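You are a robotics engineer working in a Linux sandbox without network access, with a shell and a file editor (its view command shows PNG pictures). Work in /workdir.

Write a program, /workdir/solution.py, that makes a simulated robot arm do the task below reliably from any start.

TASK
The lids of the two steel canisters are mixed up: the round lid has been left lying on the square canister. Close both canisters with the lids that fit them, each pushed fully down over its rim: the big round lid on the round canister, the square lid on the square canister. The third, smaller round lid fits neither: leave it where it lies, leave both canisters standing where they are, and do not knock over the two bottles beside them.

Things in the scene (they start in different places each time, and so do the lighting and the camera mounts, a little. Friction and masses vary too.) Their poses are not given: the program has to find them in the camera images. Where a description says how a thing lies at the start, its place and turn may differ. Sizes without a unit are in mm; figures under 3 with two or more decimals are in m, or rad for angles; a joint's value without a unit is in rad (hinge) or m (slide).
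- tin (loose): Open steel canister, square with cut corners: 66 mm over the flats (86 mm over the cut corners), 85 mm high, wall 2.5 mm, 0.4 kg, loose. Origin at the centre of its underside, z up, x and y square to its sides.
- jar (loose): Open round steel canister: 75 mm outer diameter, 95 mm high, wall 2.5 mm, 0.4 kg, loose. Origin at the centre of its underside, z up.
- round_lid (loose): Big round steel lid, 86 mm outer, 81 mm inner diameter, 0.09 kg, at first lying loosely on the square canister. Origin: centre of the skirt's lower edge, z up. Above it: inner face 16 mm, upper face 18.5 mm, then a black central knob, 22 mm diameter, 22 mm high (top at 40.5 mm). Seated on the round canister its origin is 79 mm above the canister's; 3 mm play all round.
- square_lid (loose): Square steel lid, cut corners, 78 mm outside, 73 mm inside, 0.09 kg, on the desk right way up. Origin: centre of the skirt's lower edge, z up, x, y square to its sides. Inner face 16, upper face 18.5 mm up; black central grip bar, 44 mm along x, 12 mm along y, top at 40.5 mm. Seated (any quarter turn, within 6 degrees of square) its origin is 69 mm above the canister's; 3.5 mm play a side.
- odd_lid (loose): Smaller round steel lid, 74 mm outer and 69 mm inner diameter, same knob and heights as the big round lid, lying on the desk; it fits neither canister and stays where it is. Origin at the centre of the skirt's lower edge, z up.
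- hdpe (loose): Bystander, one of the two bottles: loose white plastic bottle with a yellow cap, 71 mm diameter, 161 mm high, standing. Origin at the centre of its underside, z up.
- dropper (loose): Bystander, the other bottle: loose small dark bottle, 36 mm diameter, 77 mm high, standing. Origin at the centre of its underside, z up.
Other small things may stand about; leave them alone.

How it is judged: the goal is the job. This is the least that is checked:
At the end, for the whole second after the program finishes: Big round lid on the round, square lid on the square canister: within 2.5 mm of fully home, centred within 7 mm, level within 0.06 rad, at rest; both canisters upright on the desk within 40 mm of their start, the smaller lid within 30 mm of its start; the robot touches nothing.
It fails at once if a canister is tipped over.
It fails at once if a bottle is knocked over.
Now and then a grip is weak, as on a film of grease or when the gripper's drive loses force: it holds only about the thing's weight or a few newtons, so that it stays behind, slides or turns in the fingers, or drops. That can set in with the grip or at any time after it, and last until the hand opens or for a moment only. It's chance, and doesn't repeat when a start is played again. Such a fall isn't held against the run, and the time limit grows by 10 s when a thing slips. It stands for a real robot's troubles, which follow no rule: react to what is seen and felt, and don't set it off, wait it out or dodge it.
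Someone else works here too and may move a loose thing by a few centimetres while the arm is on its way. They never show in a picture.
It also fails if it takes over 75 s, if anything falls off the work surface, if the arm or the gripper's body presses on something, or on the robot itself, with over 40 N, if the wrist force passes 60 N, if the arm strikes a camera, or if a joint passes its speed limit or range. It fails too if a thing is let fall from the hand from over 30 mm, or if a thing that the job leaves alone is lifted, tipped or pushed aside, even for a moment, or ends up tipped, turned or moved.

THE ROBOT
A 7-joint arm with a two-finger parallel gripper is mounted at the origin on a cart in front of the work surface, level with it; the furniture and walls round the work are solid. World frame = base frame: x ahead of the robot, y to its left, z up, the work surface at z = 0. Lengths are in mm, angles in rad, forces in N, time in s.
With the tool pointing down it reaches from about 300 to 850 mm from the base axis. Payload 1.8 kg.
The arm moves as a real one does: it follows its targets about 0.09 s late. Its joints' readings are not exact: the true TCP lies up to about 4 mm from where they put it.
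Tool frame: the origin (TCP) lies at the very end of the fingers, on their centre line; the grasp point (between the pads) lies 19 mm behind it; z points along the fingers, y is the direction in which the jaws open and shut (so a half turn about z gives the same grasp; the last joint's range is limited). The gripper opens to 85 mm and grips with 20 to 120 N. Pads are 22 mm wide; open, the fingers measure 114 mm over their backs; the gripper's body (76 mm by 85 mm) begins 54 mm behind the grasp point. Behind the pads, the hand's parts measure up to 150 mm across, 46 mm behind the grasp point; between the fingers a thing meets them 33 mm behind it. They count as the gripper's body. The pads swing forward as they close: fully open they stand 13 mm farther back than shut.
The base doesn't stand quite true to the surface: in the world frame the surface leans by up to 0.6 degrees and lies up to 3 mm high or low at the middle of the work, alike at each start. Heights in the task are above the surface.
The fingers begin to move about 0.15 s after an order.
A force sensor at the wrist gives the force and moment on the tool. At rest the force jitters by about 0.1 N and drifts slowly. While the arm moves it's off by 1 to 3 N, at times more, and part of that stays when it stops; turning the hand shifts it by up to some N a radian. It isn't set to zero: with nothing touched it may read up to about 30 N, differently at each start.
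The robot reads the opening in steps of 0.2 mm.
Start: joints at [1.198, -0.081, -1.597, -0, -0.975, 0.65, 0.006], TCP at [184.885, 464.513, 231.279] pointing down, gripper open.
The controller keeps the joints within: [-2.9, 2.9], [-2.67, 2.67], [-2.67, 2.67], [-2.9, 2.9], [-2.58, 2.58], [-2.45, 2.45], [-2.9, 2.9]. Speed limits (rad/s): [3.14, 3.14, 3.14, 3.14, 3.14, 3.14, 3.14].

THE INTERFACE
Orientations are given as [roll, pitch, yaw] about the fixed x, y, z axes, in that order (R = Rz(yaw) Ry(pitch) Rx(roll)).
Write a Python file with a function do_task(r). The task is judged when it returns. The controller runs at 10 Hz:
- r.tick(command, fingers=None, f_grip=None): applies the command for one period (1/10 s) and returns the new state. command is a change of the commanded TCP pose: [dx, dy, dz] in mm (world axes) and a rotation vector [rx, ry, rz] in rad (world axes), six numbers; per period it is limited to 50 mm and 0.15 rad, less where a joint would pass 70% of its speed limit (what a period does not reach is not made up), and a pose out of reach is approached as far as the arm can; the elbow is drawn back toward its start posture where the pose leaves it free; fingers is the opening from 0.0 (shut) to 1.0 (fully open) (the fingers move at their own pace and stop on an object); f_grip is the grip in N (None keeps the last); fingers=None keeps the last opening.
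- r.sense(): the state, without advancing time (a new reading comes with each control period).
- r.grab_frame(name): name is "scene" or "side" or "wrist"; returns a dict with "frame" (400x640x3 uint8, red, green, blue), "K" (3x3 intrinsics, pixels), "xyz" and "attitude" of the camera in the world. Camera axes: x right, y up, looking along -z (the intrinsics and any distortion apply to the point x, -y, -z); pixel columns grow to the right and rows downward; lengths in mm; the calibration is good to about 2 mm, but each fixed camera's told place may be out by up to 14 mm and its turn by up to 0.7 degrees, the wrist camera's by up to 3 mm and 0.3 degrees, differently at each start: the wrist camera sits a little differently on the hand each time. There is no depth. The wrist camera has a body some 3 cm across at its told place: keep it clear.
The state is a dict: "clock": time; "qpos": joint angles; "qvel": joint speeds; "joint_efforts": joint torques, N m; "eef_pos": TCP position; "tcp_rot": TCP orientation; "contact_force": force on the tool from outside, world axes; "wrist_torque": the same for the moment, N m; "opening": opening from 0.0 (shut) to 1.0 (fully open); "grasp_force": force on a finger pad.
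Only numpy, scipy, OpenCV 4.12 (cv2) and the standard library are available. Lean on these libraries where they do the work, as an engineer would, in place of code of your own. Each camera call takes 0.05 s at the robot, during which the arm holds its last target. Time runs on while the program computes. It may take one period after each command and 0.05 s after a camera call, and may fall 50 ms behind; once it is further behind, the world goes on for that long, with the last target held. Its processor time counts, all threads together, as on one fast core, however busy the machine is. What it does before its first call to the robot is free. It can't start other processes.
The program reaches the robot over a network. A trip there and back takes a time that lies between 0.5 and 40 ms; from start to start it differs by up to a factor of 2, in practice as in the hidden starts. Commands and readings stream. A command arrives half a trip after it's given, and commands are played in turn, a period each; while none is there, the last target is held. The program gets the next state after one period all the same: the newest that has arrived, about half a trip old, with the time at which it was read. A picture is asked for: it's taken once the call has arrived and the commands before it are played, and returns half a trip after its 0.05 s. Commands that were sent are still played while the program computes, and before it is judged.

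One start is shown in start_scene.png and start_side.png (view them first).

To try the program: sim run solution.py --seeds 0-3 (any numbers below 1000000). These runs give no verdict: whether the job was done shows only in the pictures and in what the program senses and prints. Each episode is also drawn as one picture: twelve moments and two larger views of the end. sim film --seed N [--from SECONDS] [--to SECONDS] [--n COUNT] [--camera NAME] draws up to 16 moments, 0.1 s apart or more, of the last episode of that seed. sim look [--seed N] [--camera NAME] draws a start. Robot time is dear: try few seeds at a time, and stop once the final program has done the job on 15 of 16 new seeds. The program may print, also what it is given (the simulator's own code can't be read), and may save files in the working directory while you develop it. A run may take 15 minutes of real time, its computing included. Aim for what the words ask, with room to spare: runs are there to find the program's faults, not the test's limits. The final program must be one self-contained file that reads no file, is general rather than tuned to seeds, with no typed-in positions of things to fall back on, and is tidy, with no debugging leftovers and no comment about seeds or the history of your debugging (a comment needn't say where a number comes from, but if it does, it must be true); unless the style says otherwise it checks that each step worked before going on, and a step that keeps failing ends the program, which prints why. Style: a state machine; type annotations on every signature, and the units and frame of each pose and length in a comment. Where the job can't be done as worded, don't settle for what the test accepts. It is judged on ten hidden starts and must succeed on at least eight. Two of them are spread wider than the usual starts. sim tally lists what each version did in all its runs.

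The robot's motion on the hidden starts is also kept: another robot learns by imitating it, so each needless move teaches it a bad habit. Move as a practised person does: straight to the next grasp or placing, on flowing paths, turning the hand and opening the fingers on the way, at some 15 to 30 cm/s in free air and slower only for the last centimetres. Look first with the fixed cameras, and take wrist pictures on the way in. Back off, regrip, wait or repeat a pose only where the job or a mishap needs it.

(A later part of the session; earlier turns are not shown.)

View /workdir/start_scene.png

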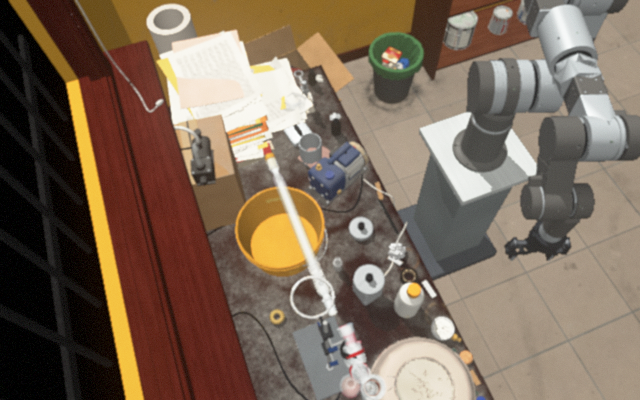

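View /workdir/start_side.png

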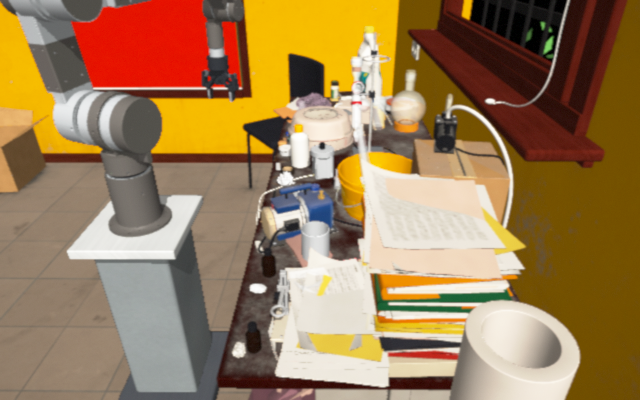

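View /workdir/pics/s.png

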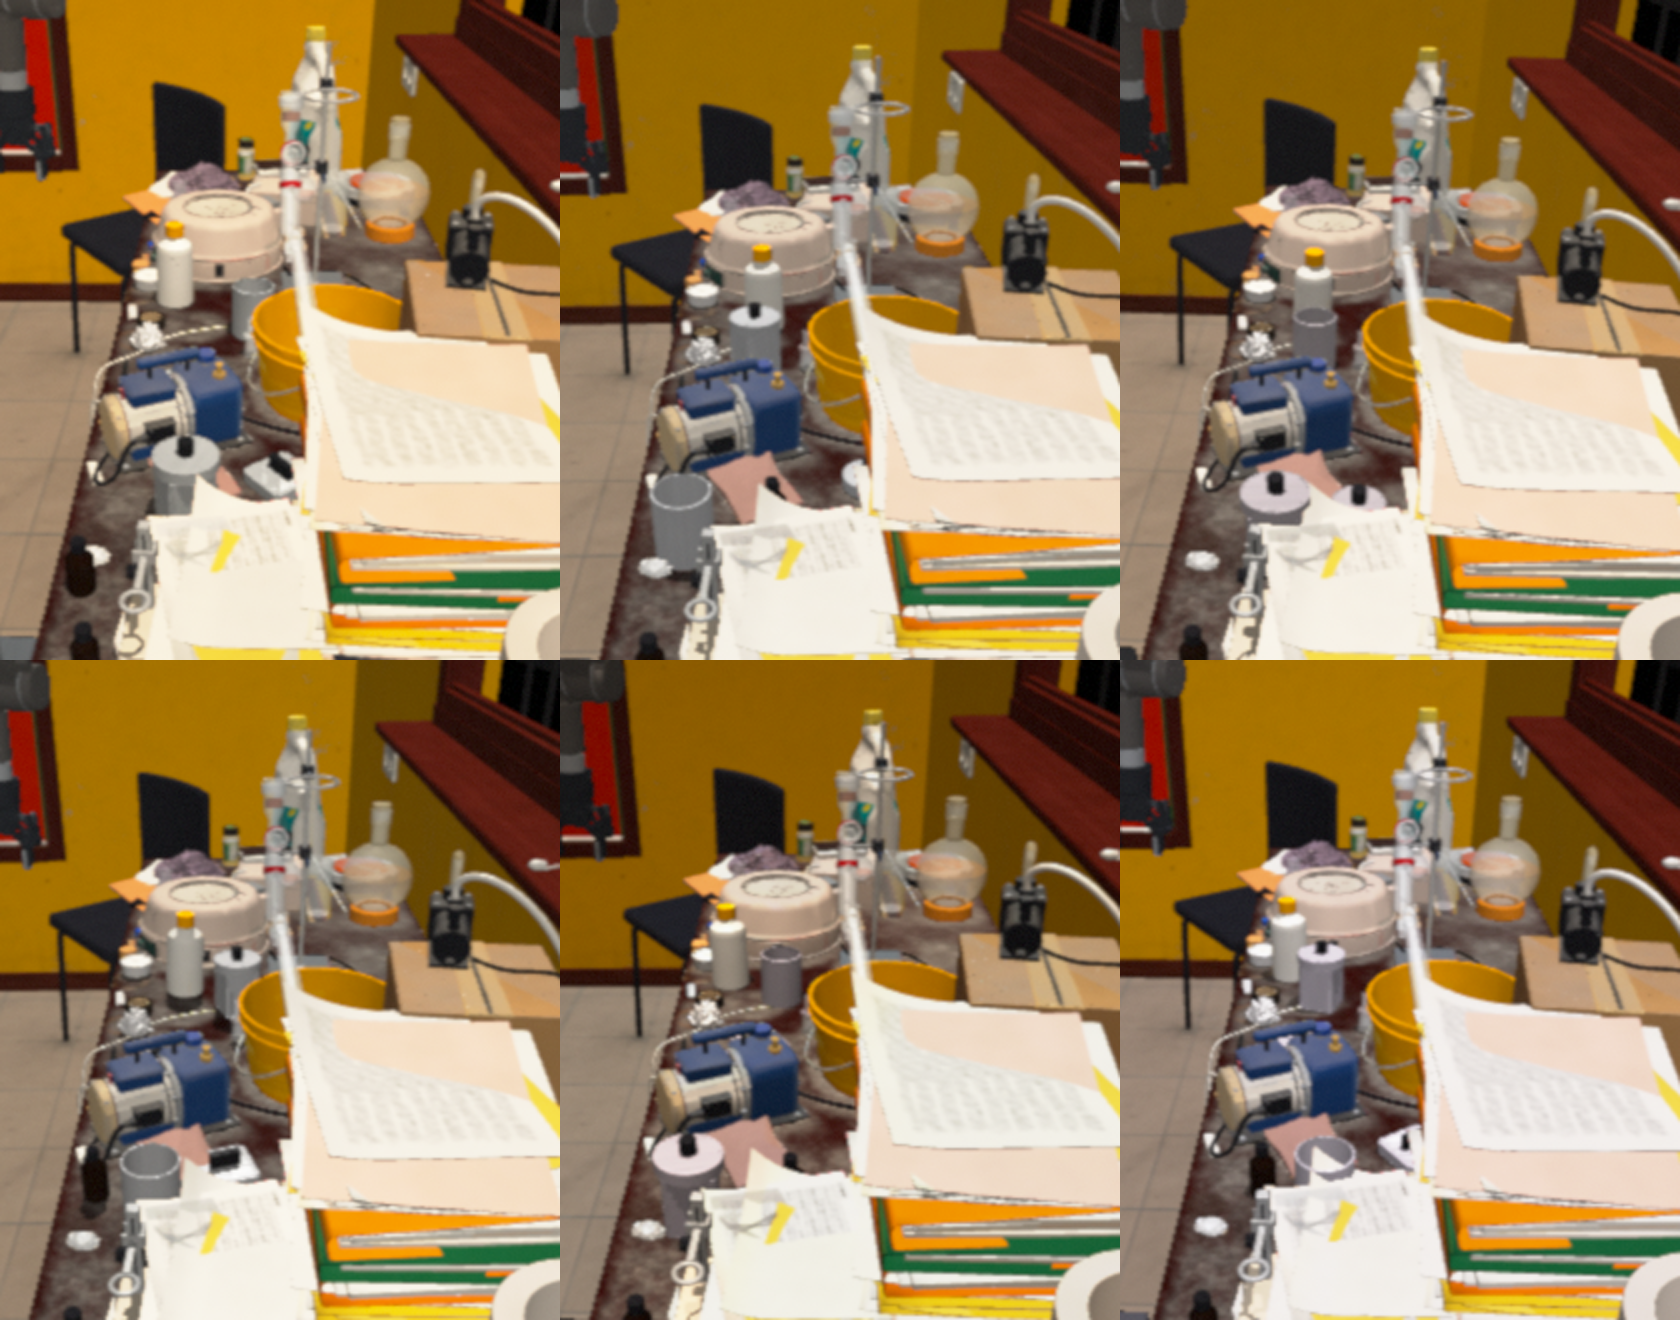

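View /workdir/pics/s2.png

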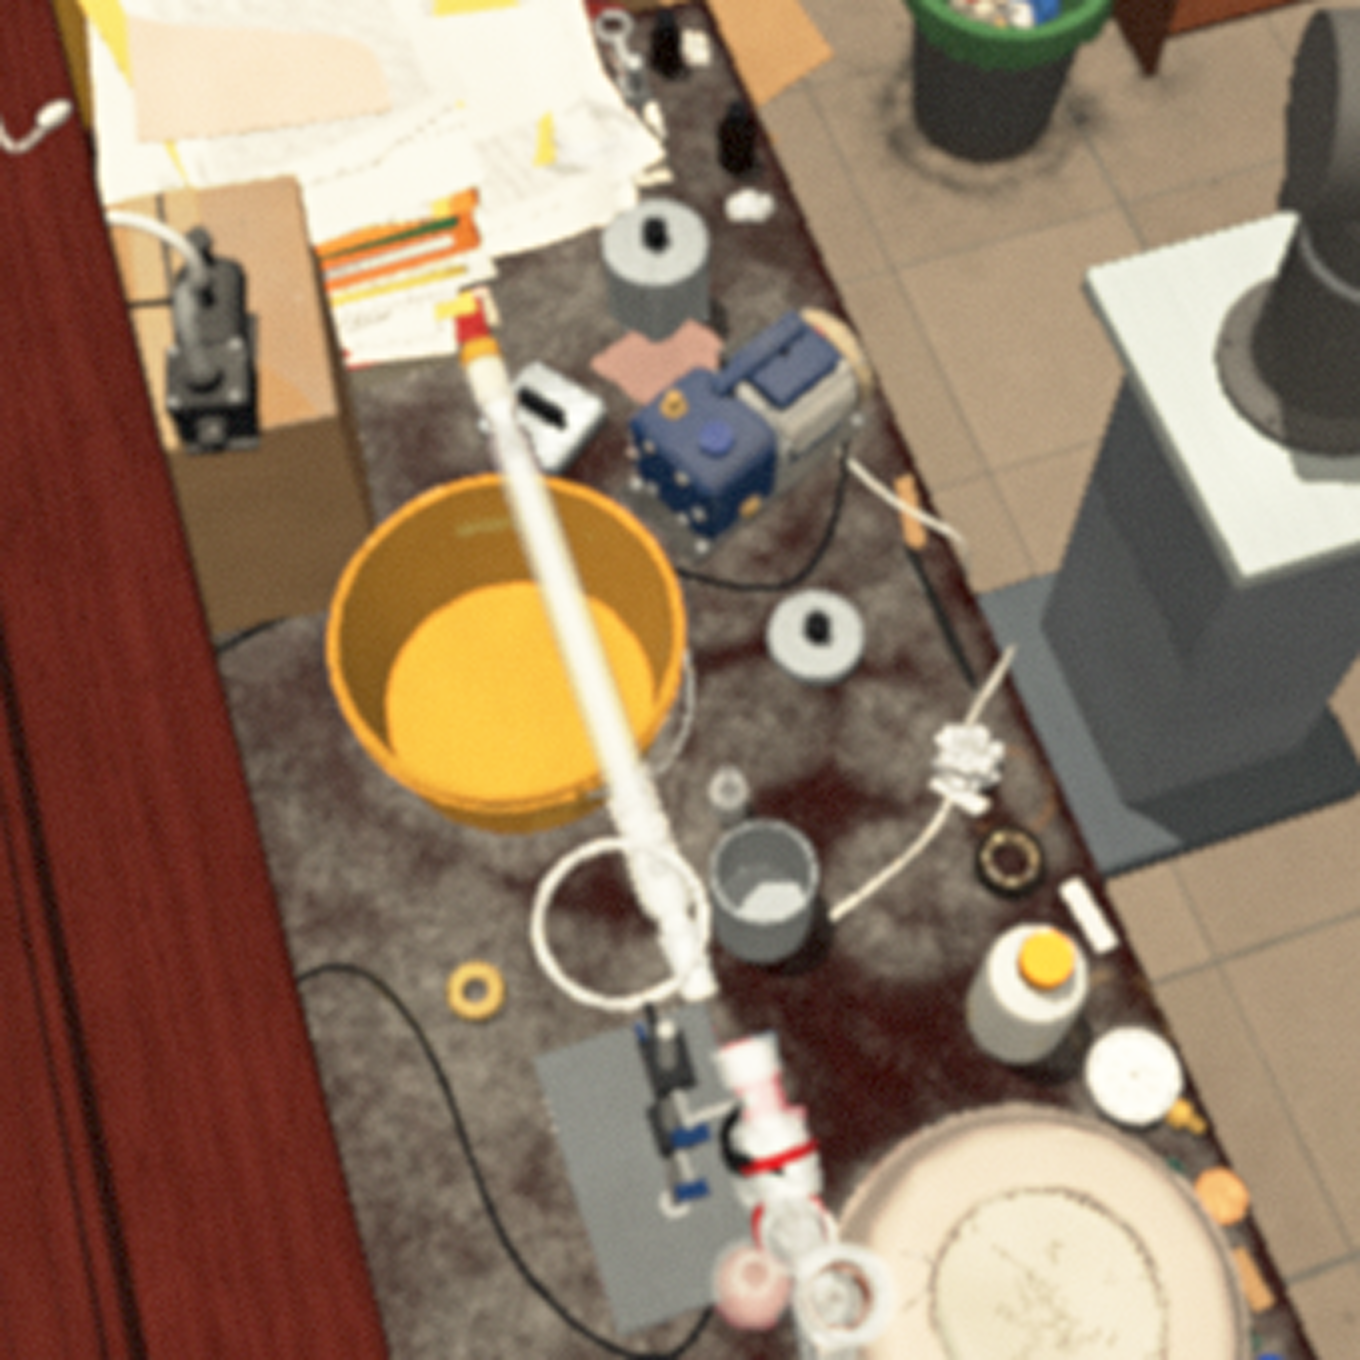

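```bash
cd /workdir; cat > survey.py <<'E'
import numpy as np, pickle, time
from scipy.spatial.transform import Rotation as Rot
def do_task(r):
    L=[];F=[]
    s=r.sense(); c=np.array([184.885,464.513,231.279,1.192])
    for n in ('scene','side'): f=r.grab_frame(n); f['name']=n; f['s']=s; F.append(f)
    def tick(d,fing=None):
        nonlocal c
        s=r.tick([*d[:3],0,0,d[3]],fingers=fing); c=c+d; L.append((c.copy(),s)); return s
    def snap(tag):
        f=r.grab_frame('wrist'); f['name']=tag; f['s']=r.sense(); f['c']=c.copy(); F.append(f)
    def go(p,T,fing=None,mov=False):
        a=c.copy(); n=int(T*10)
        for i in range(1,n+1):
            u=i/n; u=u*u*(3-2*u); tick(a+(np.array(p)-a)*u-c,fing)
            if mov and i%3==0: snap('mov')
        for i in range(5): tick(np.zeros(4))
        snap('still')
    for i in range(5): tick(np.zeros(4))
    go([330,380,290,1.57],1.2,0.55)
    go([450,250,290,1.57],1.2)
    go([470,100,290,1.57],1.2,mov=True)
    go([470,-60,290,1.57],1.2)
    go([470,-220,290,1.57],1.2)
    go([500,-200,290,0],1.8)
    go([500,0,290,0],1.2)
    go([480,200,290,0],1.2,0.26)
    go([480,200,290,-1.57],1.8,0.14)
    go([480,-130,290,-1.57],2,mov=True)
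    pickle.dump((L,F),open('/workdir/data/sv_%d.pkl'%(time.time_ns()//1000000),'wb'))
E
sim run survey.py --seeds 0; python3 -c "
from common import *
L,F=pickle.load(open(sorted(glob.glob('data/sv_*'))[-1],'rb'))
np.set_printoptions(precision=2,suppress=True,linewidth=200)
for c,s in L[:75]: print(round(s['clock'],3),c,s['eef_pos']-c[:3],np.round(s['tcp_rot']*100,1),s['contact_force'],round(s['opening'],3))
for f in F[2:]:
  s=f['s'];R=Rot.from_euler('xyz',s['tcp_rot']).as_matrix()
  print(f['name'],round(s['clock'],3),R.T@(f['xyz']-s['eef_pos']),Rot.from_matrix(R.T@camR(f)).as_rotvec()*57.3,s['qpos'],s['eef_pos']-f['c'][:3])
ims=[f['frame'] for f in F if f['name']=='still']
save('pics/s.png',np.vstack([np.hstack(ims[i:i+2]) for i in range(0,10,2)]))
"
```

View /workdir/pics/s.png

```text
seed 0: ran (22.63 s)
  peaks (forces smoothed over 0.04 s; joint_speed as a share of its limit): {'wrist_N': 4.54, 'joint_speed': 0.43}
seed 0 drawn, picture: /workdir/pics/film_17_0.png
1 run
0.25 [184.88 464.51 231.28   1.19] [-2.98 -6.19 -9.8 ] [-314.     2.1  119.2] [  4.37   8.79 -16.9 ] 0.999
0.35 [184.88 464.51 231.28   1.19] [-2.69 -5.44 -8.82] [-314.     1.9  119.2] [  4.55   9.29 -15.19] 0.999
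0.45 [184.88 464.51 231.28   1.19] [-2.93 -6.04 -9.61] [-314.     2.1  119.2] [  4.7    8.88 -16.27] 0.999
0.55 [184.88 464.51 231.28   1.19] [-2.72 -5.57 -8.99] [-314.     1.9  119.2] [  4.7    9.3  -15.95] 0.999
0.65 [184.88 464.51 231.28   1.19] [-2.89 -5.93 -9.47] [-314.     2.   119.2] [  4.82   9.32 -16.17] 0.999
0.75 [187.74 462.85 232.43   1.2 ] [ -5.63  -4.   -10.26] [-314.     1.9  119.2] [  4.63   9.49 -15.83] 0.999
0.85 [195.63 458.25 235.63   1.22] [-12.16  -0.16 -13.55] [-314.     2.   120.3] [  4.2    9.23 -16.63] 0.983
0.95 [207.56 451.31 240.45   1.25] [-15.71   5.44 -13.02] [-314.     1.1  122.2] [  4.23   9.41 -16.18] 0.829
1.05 [222.51 442.6  246.5    1.29] [-19.2    8.31 -13.39] [-313.9    0.9  125.1] [  4.46   9.69 -16.09] 0.662
1.15 [239.47 432.72 253.37   1.33] [-21.8    9.6  -14.62] [-313.9    1.   128.8] [  4.8    9.47 -16.18] 0.551
1.25 [257.44 422.26 260.64   1.38] [-22.99  10.66 -14.98] [-313.8    0.9  133.1] [  4.22   9.36 -15.78] 0.549
1.35 [275.41 411.79 267.91   1.43] [-23.07  10.95 -14.93] [-313.7    0.9  137.7] [  4.01  10.01 -17.14] 0.549
1.45 [292.38 401.91 274.78   1.47] [-22.02  10.47 -14.25] [-313.7    0.7  142.3] [  4.3    8.56 -16.47] 0.549
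1.55 [307.33 393.21 280.82   1.51] [-19.66   9.49 -11.54] [-313.8    0.4  146.7] [  4.34   9.98 -15.85] 0.549
1.65 [319.25 386.26 285.65   1.54] [-15.99   8.    -8.85] [-313.9    0.1  150.5] [  4.9   10.14 -15.38] 0.549
1.75 [327.14 381.66 288.84   1.56] [-11.59   5.2   -7.32] [-313.9    0.2  153.7] [  4.32   9.9  -16.37] 0.549
1.85 [330.   380.   290.     1.57] [-5.95  1.77 -5.14] [-313.9    0.2  155.8] [  4.86   9.05 -15.97] 0.549
1.95 [330.   380.   290.     1.57] [-2.23 -0.34 -3.26] [-313.8    0.2  156.8] [  4.74   9.65 -16.23] 0.549
2.05 [330.   380.   290.     1.57] [-1.32 -0.01 -1.81] [-313.9    0.1  157. ] [  4.41   9.64 -16.19] 0.549
2.15 [330.   380.   290.     1.57] [-0.93  0.22 -1.04] [-314.    -0.   157.1] [  4.12   9.61 -16.6 ] 0.549
2.25 [330.   380.   290.     1.57] [-0.86  0.55 -0.59] [-314.    -0.1  157.1] [  3.77   9.7  -16.15] 0.549
2.35 [330.   380.   290.     1.57] [-0.73  0.34 -0.37] [-314.1   -0.   157.1] [  3.82   9.45 -16.24] 0.549
2.533 [332.36 377.44 290.     1.57] [-2.61  2.76 -0.14] [-314.1   -0.   157.1] [  3.41   9.63 -16.05] 0.549
2.633 [338.89 370.37 290.     1.57] [-6.86  7.85 -0.16] [-314.1   -0.   157.2] [  3.98   9.8  -16.03] 0.549
2.733 [348.75 359.69 290.     1.57] [-10.57  12.25  -0.25] [-314.     0.1  157.2] [  4.24   9.92 -16.7 ] 0.549
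2.833 [361.11 346.3  290.     1.57] [-12.99  15.5   -0.04] [-314.     0.1  157.1] [  4.06  10.19 -16.49] 0.549
2.933 [375.14 331.1  290.     1.57] [-14.15  17.84   1.67] [314.1  -0.  157. ] [  4.44  10.24 -15.37] 0.549
3.033 [390.   315.   290.     1.57] [-15.28  18.73   1.51] [314.1  -0.  157. ] [  4.7    9.29 -15.  ] 0.549
3.133 [404.86 298.9  290.     1.57] [-15.9   18.25   1.64] [314.1  -0.  156.9] [  4.12   9.33 -15.82] 0.549
3.233 [418.89 283.7  290.     1.57] [-16.38  16.23   1.14] [314.1   0.1 156.9] [  4.82   9.04 -16.18] 0.549
3.333 [431.25 270.31 290.     1.57] [-16.51  12.91  -0.53] [-313.7    0.4  156.8] [  4.43   8.96 -16.62] 0.549
3.433 [441.11 259.63 290.     1.57] [-13.79   9.92  -0.53] [-313.7    0.4  156.8] [  4.09   9.48 -15.49] 0.549
3.533 [447.64 252.56 290.     1.57] [-9.97  5.96 -0.53] [-313.7    0.4  156.7] [  4.57   9.34 -16.86] 0.549
3.633 [450.   250.   290.     1.57] [-4.4   1.76 -0.43] [-313.9    0.2  156.7] [  4.25   8.89 -16.7 ] 0.549
3.733 [450.   250.   290.     1.57] [-1.03 -0.84 -0.38] [-314.     0.2  156.8] [  4.31   9.52 -16.34] 0.549
3.833 [450.   250.   290.     1.57] [-0.54 -0.63 -0.16] [-314.     0.1  157. ] [  4.07   9.46 -15.85] 0.549
3.933 [450.   250.   290.     1.57] [-0.13 -0.73  0.  ] [-314.1    0.1  156.9] [  4.04   9.34 -16.13] 0.549
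4.033 [450.   250.   290.     1.57] [-0.11 -0.51  0.03] [-314.1    0.1  157. ] [  3.76   9.81 -15.77] 0.549
4.133 [450.   250.   290.     1.57] [-0.04 -0.39  0.04] [-314.2    0.   157. ] [  4.09   9.44 -15.84] 0.549
4.317 [450.39 247.05 290.     1.57] [-0.31  2.56  0.08] [314.1   0.  157. ] [  4.19   9.74 -16.12] 0.549
4.417 [451.48 238.89 290.     1.57] [-0.82  9.66  0.09] [314.2   0.  157.3] [  3.37  10.51 -16.21] 0.549
4.517 [453.12 226.56 290.     1.57] [ 0.29 15.29  0.77] [314.   -0.1 157.3] [  4.21   9.84 -16.2 ] 0.549
4.7 [455.19 211.11 290.     1.57] [-0.61 15.32  1.4 ] [313.9  -0.1 157.1] [  3.62  11.14 -15.33] 0.549
4.8 [457.52 193.58 290.     1.57] [-1.57 19.79  0.2 ] [314.1   0.  157.1] [  4.3    8.62 -16.52] 0.549
4.9 [460.   175.   290.     1.57] [-2.43 21.1   0.36] [314.1   0.  157.1] [  4.29   9.27 -15.72] 0.549
5.083 [462.48 156.42 290.     1.57] [-1.77 17.33  1.  ] [314.   -0.1 157. ] [  3.77  11.58 -15.75] 0.549
5.183 [464.81 138.89 290.     1.57] [-2.04 19.88  0.02] [314.1   0.1 157.1] [  4.35   6.74 -16.52] 0.549
5.283 [466.88 123.44 290.     1.57] [-2.25 18.31  0.15] [314.1   0.  157.1] [  4.53   9.14 -16.32] 0.549
5.467 [468.52 111.11 290.     1.57] [-1.31 11.47  0.35] [314.1  -0.  157. ] [  3.65  10.88 -15.72] 0.549
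5.567 [469.61 102.95 290.     1.57] [-1.    9.81  0.03] [314.1   0.1 157. ] [  4.23   7.6  -15.51] 0.549
5.667 [470.   100.   290.     1.57] [-0.6   4.28 -0.03] [-314.1    0.1  157. ] [  5.01   9.26 -15.44] 0.549
5.85 [470.   100.   290.     1.57] [ 0.13 -0.37  0.04] [314.1   0.  156.9] [  4.25   9.61 -16.09] 0.549
5.95 [470.   100.   290.     1.57] [ 0.13 -0.35  0.05] [314.1   0.  157. ] [  4.62   9.26 -16.03] 0.549
6.05 [470.   100.   290.     1.57] [ 0.06 -0.18  0.02] [314.2   0.  157. ] [  4.13   9.81 -16.07] 0.549
6.15 [470.   100.   290.     1.57] [ 0.09 -0.22  0.04] [314.1   0.  157. ] [  4.34   9.88 -16.23] 0.549
6.25 [470.   100.   290.     1.57] [ 0.11 -0.31  0.04] [314.1   0.  157. ] [  4.36   9.5  -16.26] 0.549
6.433 [470.    96.85 290.     1.57] [0.15 2.94 0.02] [314.1   0.  157. ] [  4.44   9.76 -16.14] 0.549
6.533 [470.    88.15 290.     1.57] [-0.13  9.44 -0.12] [-314.1    0.   157.2] [  3.76   9.64 -15.9 ] 0.549
6.633 [470.    75.   290.     1.57] [-0.12 14.65 -0.14] [-314.1    0.   157.2] [  4.05   9.97 -15.96] 0.549
6.733 [470.    58.52 290.     1.57] [-0.04 18.29  0.03] [314.2   0.  157.2] [  3.98   9.25 -15.8 ] 0.549
6.833 [470.    39.81 290.     1.57] [ 0.02 20.68  0.15] [314.1   0.  157.1] [  4.57   9.22 -15.94] 0.549
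6.933 [470.    20.   290.     1.57] [ 0.02 22.    0.22] [314.1   0.  157. ] [  4.18   9.65 -15.4 ] 0.549
7.033 [470.     0.19 290.     1.57] [-0.   22.11  0.27] [314.1   0.  157. ] [  4.74   8.83 -15.72] 0.549
7.133 [470.   -18.52 290.     1.57] [-0.04 20.94  0.29] [314.1   0.  156.9] [  3.81   9.66 -15.21] 0.549
7.233 [470.   -35.   290.     1.57] [-0.34 18.49  0.22] [314.1   0.1 156.9] [  4.36  10.3  -16.29] 0.549
7.333 [470.   -48.15 290.     1.57] [-1.19 14.82  0.28] [314.1   0.1 156.8] [  4.39   9.01 -15.97] 0.549
7.433 [470.   -56.85 290.     1.57] [-2.33  9.97  0.09] [-314.1    0.1  156.8] [  4.08   9.25 -15.59] 0.549
7.533 [470.   -60.   290.     1.57] [-3.19  4.09 -1.62] [-313.8    0.   156.8] [  4.32   9.51 -16.25] 0.549
7.633 [470.   -60.   290.     1.57] [-2.25  0.24 -1.48] [-313.8    0.   156.9] [  4.02   9.64 -16.24] 0.549
7.733 [470.   -60.   290.     1.57] [-0.9  -0.09 -0.65] [-314.1    0.   157. ] [  4.33  10.2  -16.01] 0.549
7.833 [470.   -60.   290.     1.57] [-0.63 -0.36 -0.31] [-314.1    0.   157. ] [  4.27   9.44 -15.8 ] 0.549
7.933 [470.   -60.   290.     1.57] [-0.39 -0.32 -0.2 ] [-314.1    0.   157. ] [  4.5    9.68 -15.99] 0.549
8.033 [470.   -60.   290.     1.57] [-0.23 -0.22 -0.13] [-314.1    0.   157. ] [  4.28   9.59 -15.91] 0.549
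8.217 [470.   -63.15 290.     1.57] [-0.12  2.81 -0.04] [-314.1    0.   157. ] [  4.08   9.51 -15.75] 0.549
8.317 [470.   -71.85 290.     1.57] [0.04 9.67 0.05] [314.2   0.  157.3] [  4.03  10.02 -15.64] 0.549
still 2.433 [  68.76  -21.8  -141.94] [-12.31 -12.38  89.56] [ 0.86 -0.08 -1.48  0.   -1.    0.74 -0.71] [-0.49  0.3  -0.25]
still 4.217 [  68.83  -21.79 -141.98] [-12.32 -12.37  89.55] [ 0.51 -0.05 -1.45 -0.   -0.99  0.75 -1.06] [ 0.1  -0.51  0.07]
mov 4.6 [  75.11  -22.52 -141.78] [-12.3  -12.38  89.46] [ 0.48 -0.06 -1.46 -0.   -0.99  0.75 -1.09] [1.89 5.58 1.42]
mov 4.983 [  78.01  -23.09 -141.86] [-12.31 -12.37  89.47] [ 0.38 -0.11 -1.5  -0.   -1.01  0.73 -1.19] [-0.06  5.48  0.72]
mov 5.367 [  76.39  -22.79 -141.93] [-12.33 -12.38  89.51] [ 0.27 -0.14 -1.53 -0.   -1.02  0.72 -1.29] [-0.24  4.7   0.37]
mov 5.75 [  70.22  -21.88 -141.95] [-12.34 -12.4   89.59] [ 0.22 -0.14 -1.54 -0.   -1.03  0.72 -1.35] [0.04 0.52 0.06]
still 6.333 [  68.74  -21.69 -141.99] [-12.33 -12.37  89.57] [ 0.22 -0.14 -1.54 -0.   -1.03  0.72 -1.35] [ 0.09 -0.23  0.04]
still 8.117 [  68.74  -21.73 -141.98] [-12.32 -12.37  89.57] [-0.12 -0.16 -1.55 -0.   -1.04  0.72 -1.69] [-0.16 -0.32 -0.09]
still 9.9 [  68.85  -21.71 -141.91] [-12.31 -12.37  89.56] [-0.43 -0.04 -1.44  0.   -0.98  0.75 -2.  ] [-0.04  0.05 -0.14]
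still 12.283 [  68.72  -21.63 -142.01] [-12.33 -12.37  89.57] [-0.37  0.02 -1.39  0.   -0.96  0.77 -0.37] [0.03 0.09 0.01]
still 14.067 [  68.77  -21.59 -142.03] [-12.33 -12.36  89.57] [ 0.01 -0.09 -1.49  0.   -1.    0.74  0.01] [ 0.04  0.56 -0.01]
still 15.85 [  68.76  -21.53 -142.  ] [-12.33 -12.36  89.58] [ 0.4  -0.04 -1.44  0.   -0.98  0.76  0.4 ] [-0.23  0.13 -0.07]
still 18.233 [  68.74  -21.69 -142.  ] [-12.33 -12.37  89.57] [ 0.4  -0.03 -1.44  0.   -0.98  0.76  1.97] [0.02 0.15 0.  ]
mov 18.617 [  63.05  -21.85 -141.73] [-12.37 -12.33  89.49] [ 0.37 -0.05 -1.45  0.   -0.98  0.75  1.94] [2.13 5.5  1.41]
mov 19.0 [  58.81  -21.78 -141.79] [-12.36 -12.34  89.46] [ 0.28 -0.09 -1.49 -0.   -1.    0.74  1.85] [0.46 6.   0.66]
mov 19.383 [  56.71  -21.8  -141.89] [-12.36 -12.34  89.45] [ 0.15 -0.13 -1.53 -0.   -1.02  0.73  1.72] [0.54 7.62 0.52]
mov 19.767 [  56.79  -21.76 -142.  ] [-12.35 -12.34  89.47] [-0.   -0.15 -1.54 -0.   -1.03  0.72  1.56] [0.56 8.2  0.34]
mov 20.15 [  59.09  -22.09 -142.57] [-12.27 -12.39  89.5 ] [-0.14 -0.14 -1.53 -0.   -1.03  0.72  1.43] [-3.45  7.77 -1.87]
mov 20.533 [  63.04  -21.53 -142.07] [-12.32 -12.35  89.52] [-0.23 -0.11 -1.51 -0.   -1.01  0.73  1.34] [-0.76  3.47 -0.67]
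still 21.317 [  68.64  -21.72 -141.98] [-12.33 -12.37  89.56] [-0.26 -0.1  -1.5  -0.   -1.01  0.74  1.31] [-0.11 -0.15 -0.07]
```

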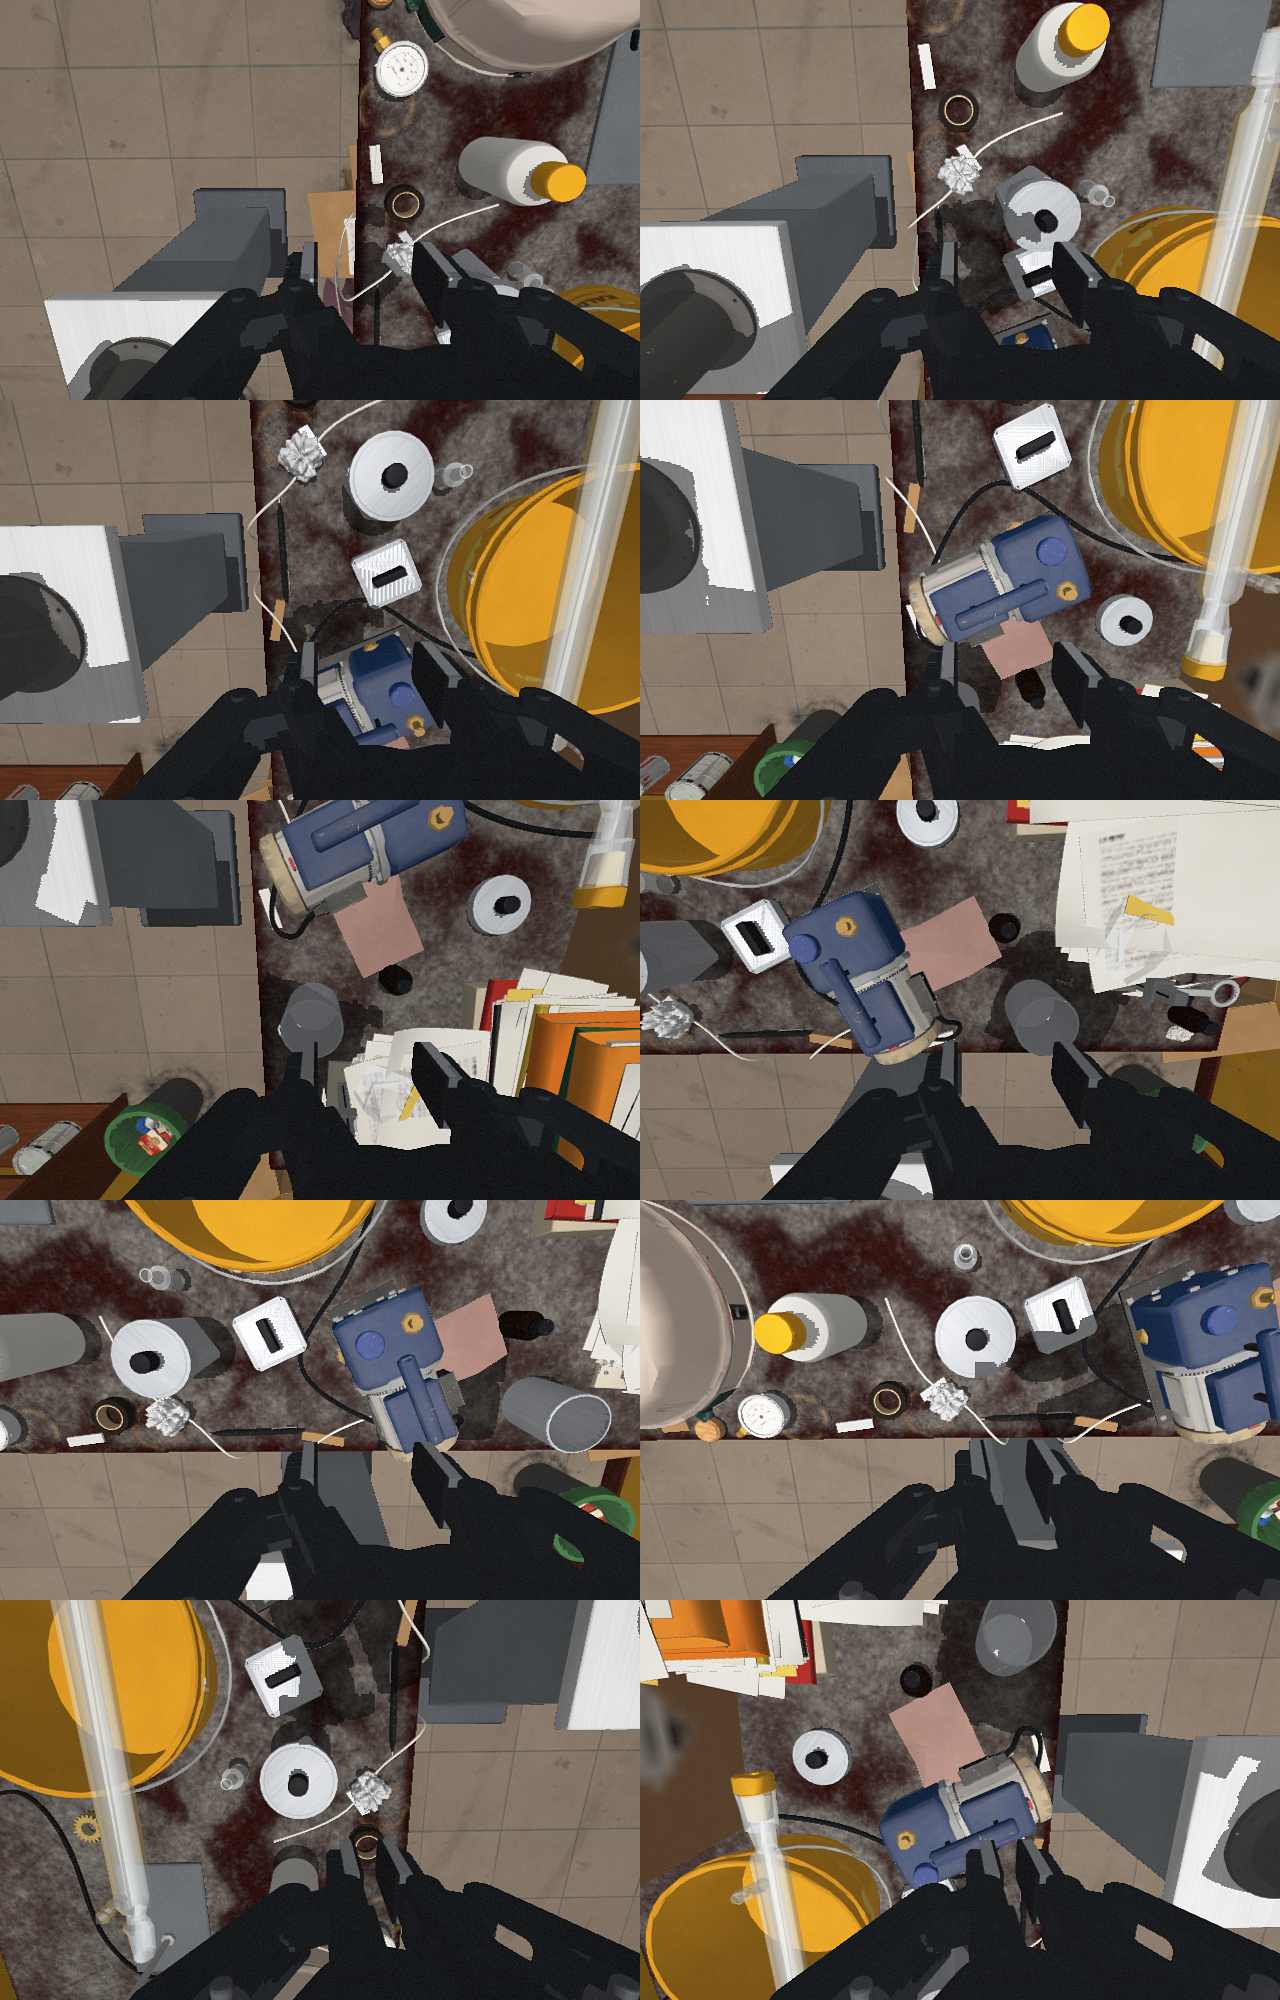

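```bash
cd /workdir; cat >> common.py <<'E'
def tri(obs):
    A=np.zeros((3,3));b=np.zeros(3);rs=[]
    for f,uv in obs:
        d=back(f,uv,0)-f['xyz'];d/=np.linalg.norm(d);M=np.eye(3)-np.outer(d,d);A+=M;b+=M@f['xyz']
    p=np.linalg.solve(A,b);return p.round(1),[np.round(proj(f,p)-uv,1) for f,uv in obs]
E
python3 -c "
from common import *
L,F=pickle.load(open(sorted(glob.glob('data/sv_*'))[-1],'rb'))
S=[f for f in F if f['name']=='still']
print('tube end',tri([(S[3],(565,268)),(S[4],(602,97)),(S[9],(112,183))]))
print('pump cap',tri([(S[3],(411,151)),(S[5],(163,148)),(S[6],(369,145)),(S[7],(586,119))]))
print('pump brass',tri([(S[3],(427,191)),(S[4],(441,18)),(S[5],(207,126)),(S[6],(412,123)),(S[9],(266,239))]))
print('handle end',tri([(S[3],(317,217)),(S[5],(240,232)),(S[4],(318,38))]))
print('odd knob',tri([(S[3],(492,224)),(S[4],(510,105)),(S[9],(174,159))]))
print('vial',tri([(S[2],(467,71)),(S[6],(146,75)),(S[7],(325,51)),(S[8],(226,184)),(S[1],(468,201))]))
print('cap',tri([(S[0],(566,182)),(S[1],(446,26)),(S[7],(134,133))]))
print('tube L',tri([(S[1],(625,50)),(S[8],(144,340))]))
W=[f for f in F[2:]]
# plane sweep
xs=np.arange(850,280,-2.);ys=np.arange(550,-550,-2.)
best=None
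costs=[]
zs=np.arange(0,340,6.)
for z in zs:
  X,Y=np.meshgrid(xs,ys,indexing='ij');P=np.stack([X,Y,X*0+z],-1);I=[];M=[]
  for f in W:
    uv=proj(f,P).astype(np.float32);I.append(cv2.remap(f['frame'],uv[...,0],uv[...,1],cv2.INTER_LINEAR).astype(np.float32));M.append((uv[...,0]>0)&(uv[...,0]<639)&(uv[...,1]>0)&(uv[...,1]<285))
  I=np.array(I);M=np.array(M)[...,None];n=M.sum(0);m=(I*M).sum(0)/np.maximum(n,1);v=(np.abs(I-m)*M).sum(0).sum(-1)/np.maximum(n[...,0]-1,1);v[n[...,0]<3]=150
  costs.append(cv2.blur(v.astype(np.float32),(9,9)))
H=zs[np.argmin(costs,0)]
im=cv2.applyColorMap((H/340*255).astype(np.uint8),cv2.COLORMAP_TURBO);im=cv2.resize(im,None,fx=3,fy=3,interpolation=0)
for x in range(300,850,50):
  for y in range(-500,550,50):
    i,j=int((850-x)/2),int((550-y)/2);cv2.putText(im,str(int(H[i,j])),(j*3-10,i*3+4),0,.45,(255,255,255),1)
  cv2.putText(im,'x%d'%x,(0,i*3),0,.5,(0,0,0),2)
for y in range(-500,550,100): cv2.putText(im,'y%d'%y,(int((550-y)*1.5)-20,15),0,.5,(0,0,0),2)
cv2.imwrite('pics/s.png',im)
"
```

View /workdir/pics/s.png

View /workdir/pics/film_17_0.png

```text
tube end (array([ 685.9, -138.7,  162.5]), [array([-1.7,  0.1]), array([ 2.1, -2. ]), array([-0.6, -1.2])])
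pump cap (array([538.1, -28.7, 134. ]), [array([0. , 0.2]), array([-1.6, -2.7]), array([ 1.6, -0.3]), array([-1.9,  3.2])])
pump brass (array([557.4, -70.1, 127.1]), [array([-2.2,  0. ]), array([ 0.2, -2.4]), array([-1.9, -1.9]), array([1.4, 0.6]), array([-0.8, -1.8])])
handle end (array([448.4, -94. , 135.3]), [array([ 1. , -0.8]), array([-3.9,  0.9]), array([-0.6,  6. ])])
odd knob (array([ 687. , -141.8,   33.8]), [array([-0.3,  0.3]), array([ 1. , -1.8]), array([ 0.1, -1.3])])
vial (array([610.7, 212.2,  71. ]), [array([-0.8, -1.9]), array([-2.9, -2.9]), array([1. , 0.3]), array([ 0.6, -2.2]), array([-0.8,  0.2])])
cap (array([532.3, 384.6, 155.9]), [array([-3.2,  1.9]), array([ 0.5, -0.8]), array([-2.5, -1.7])])
tube L (array([687.4, 367.3, 152. ]), [array([ 4.2, -1.2]), array([ 2.3, -1.6])])
```

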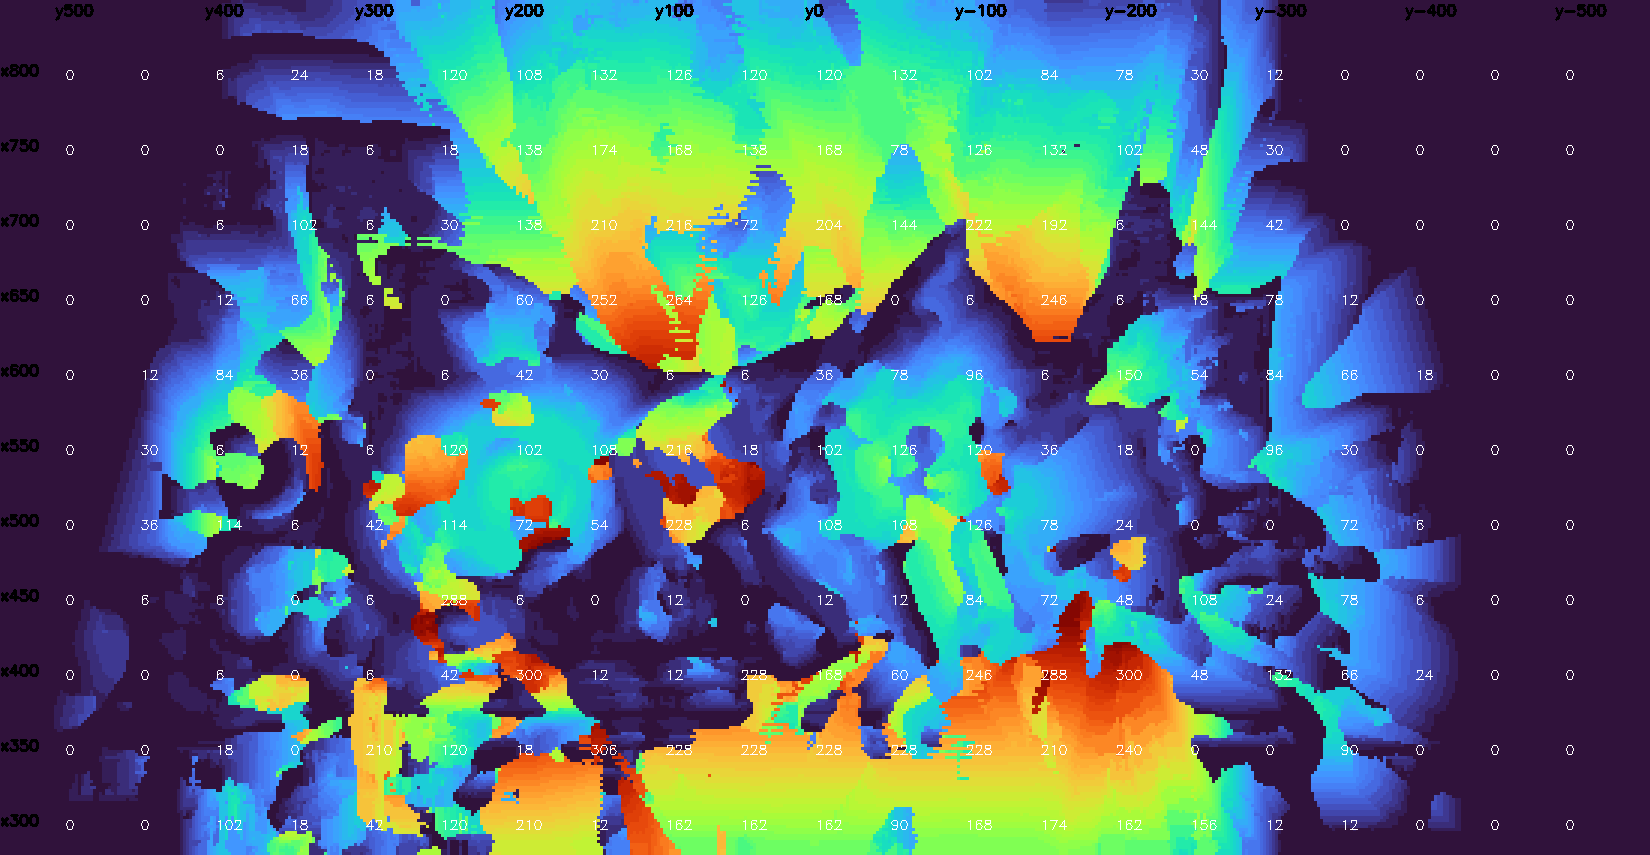

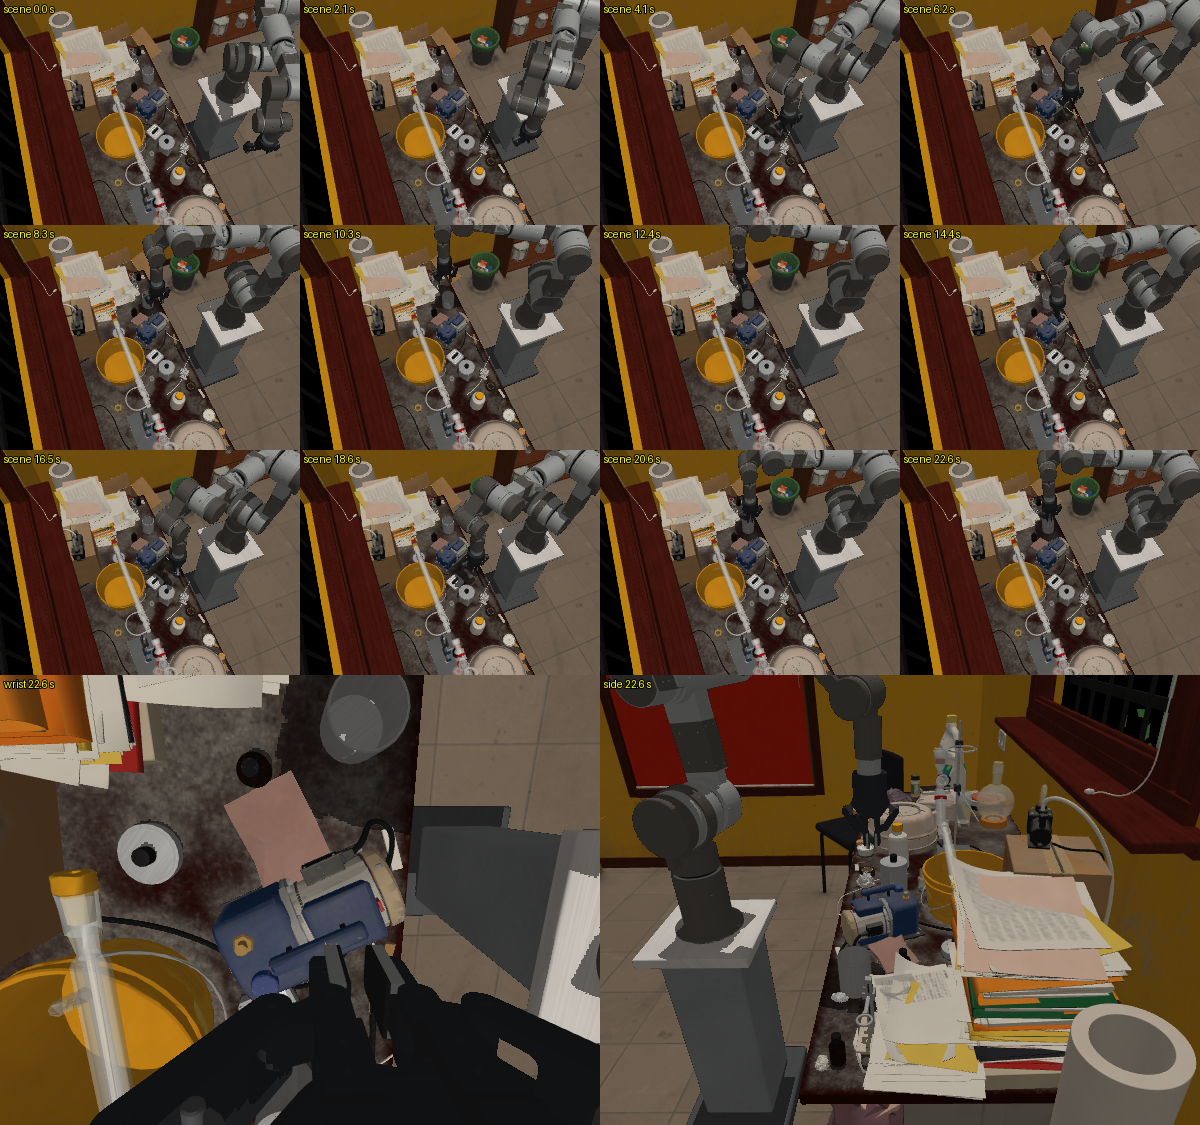

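```bash
cd /workdir; python3 - <<'E'
s=open('survey.py').read()
a=s.index("    go([330,380");b=s.index("    pickle.dump")
s=s[:a]+'''    go([400,330,330,0.3],1.4,0.3)
    go([560,300,330,0],1.0)
    go([600,100,330,0],1.0)
    go([600,-80,330,0],1.0)
    go([580,-240,350,0],1.0)
    go([470,-300,330,0],1.0)
    go([560,-170,330,-1.57],1.6)
    go([450,-100,300,-1.57],1.0)
'''+s[b:]
open('survey2.py','w').write(s)
E
sim run survey2.py --seeds 1; python3 -c "
from common import *
L,F=pickle.load(open(sorted(glob.glob('data/sv_*'))[-1],'rb'))
ims=[f['frame'].copy() for f in F if f['name']=='still']
for im in ims:
  for x in range(0,640,100):
    for y in range(0,400,100): cv2.drawMarker(im,(x,y),(0,255,0),cv2.MARKER_CROSS,6)
save('pics/s.png',np.vstack([np.hstack(ims[i:i+2]) for i in range(0,8,2)]))
"
```

View /workdir/pics/s.png

```text
seed 1: ran (15.69 s, 0.07 s of it while the program computed)
  peaks (forces smoothed over 0.04 s; joint_speed as a share of its limit): {'wrist_N': 1.54, 'joint_speed': 0.55}
seed 1 drawn, picture: /workdir/pics/film_18_1.png
1 run
```

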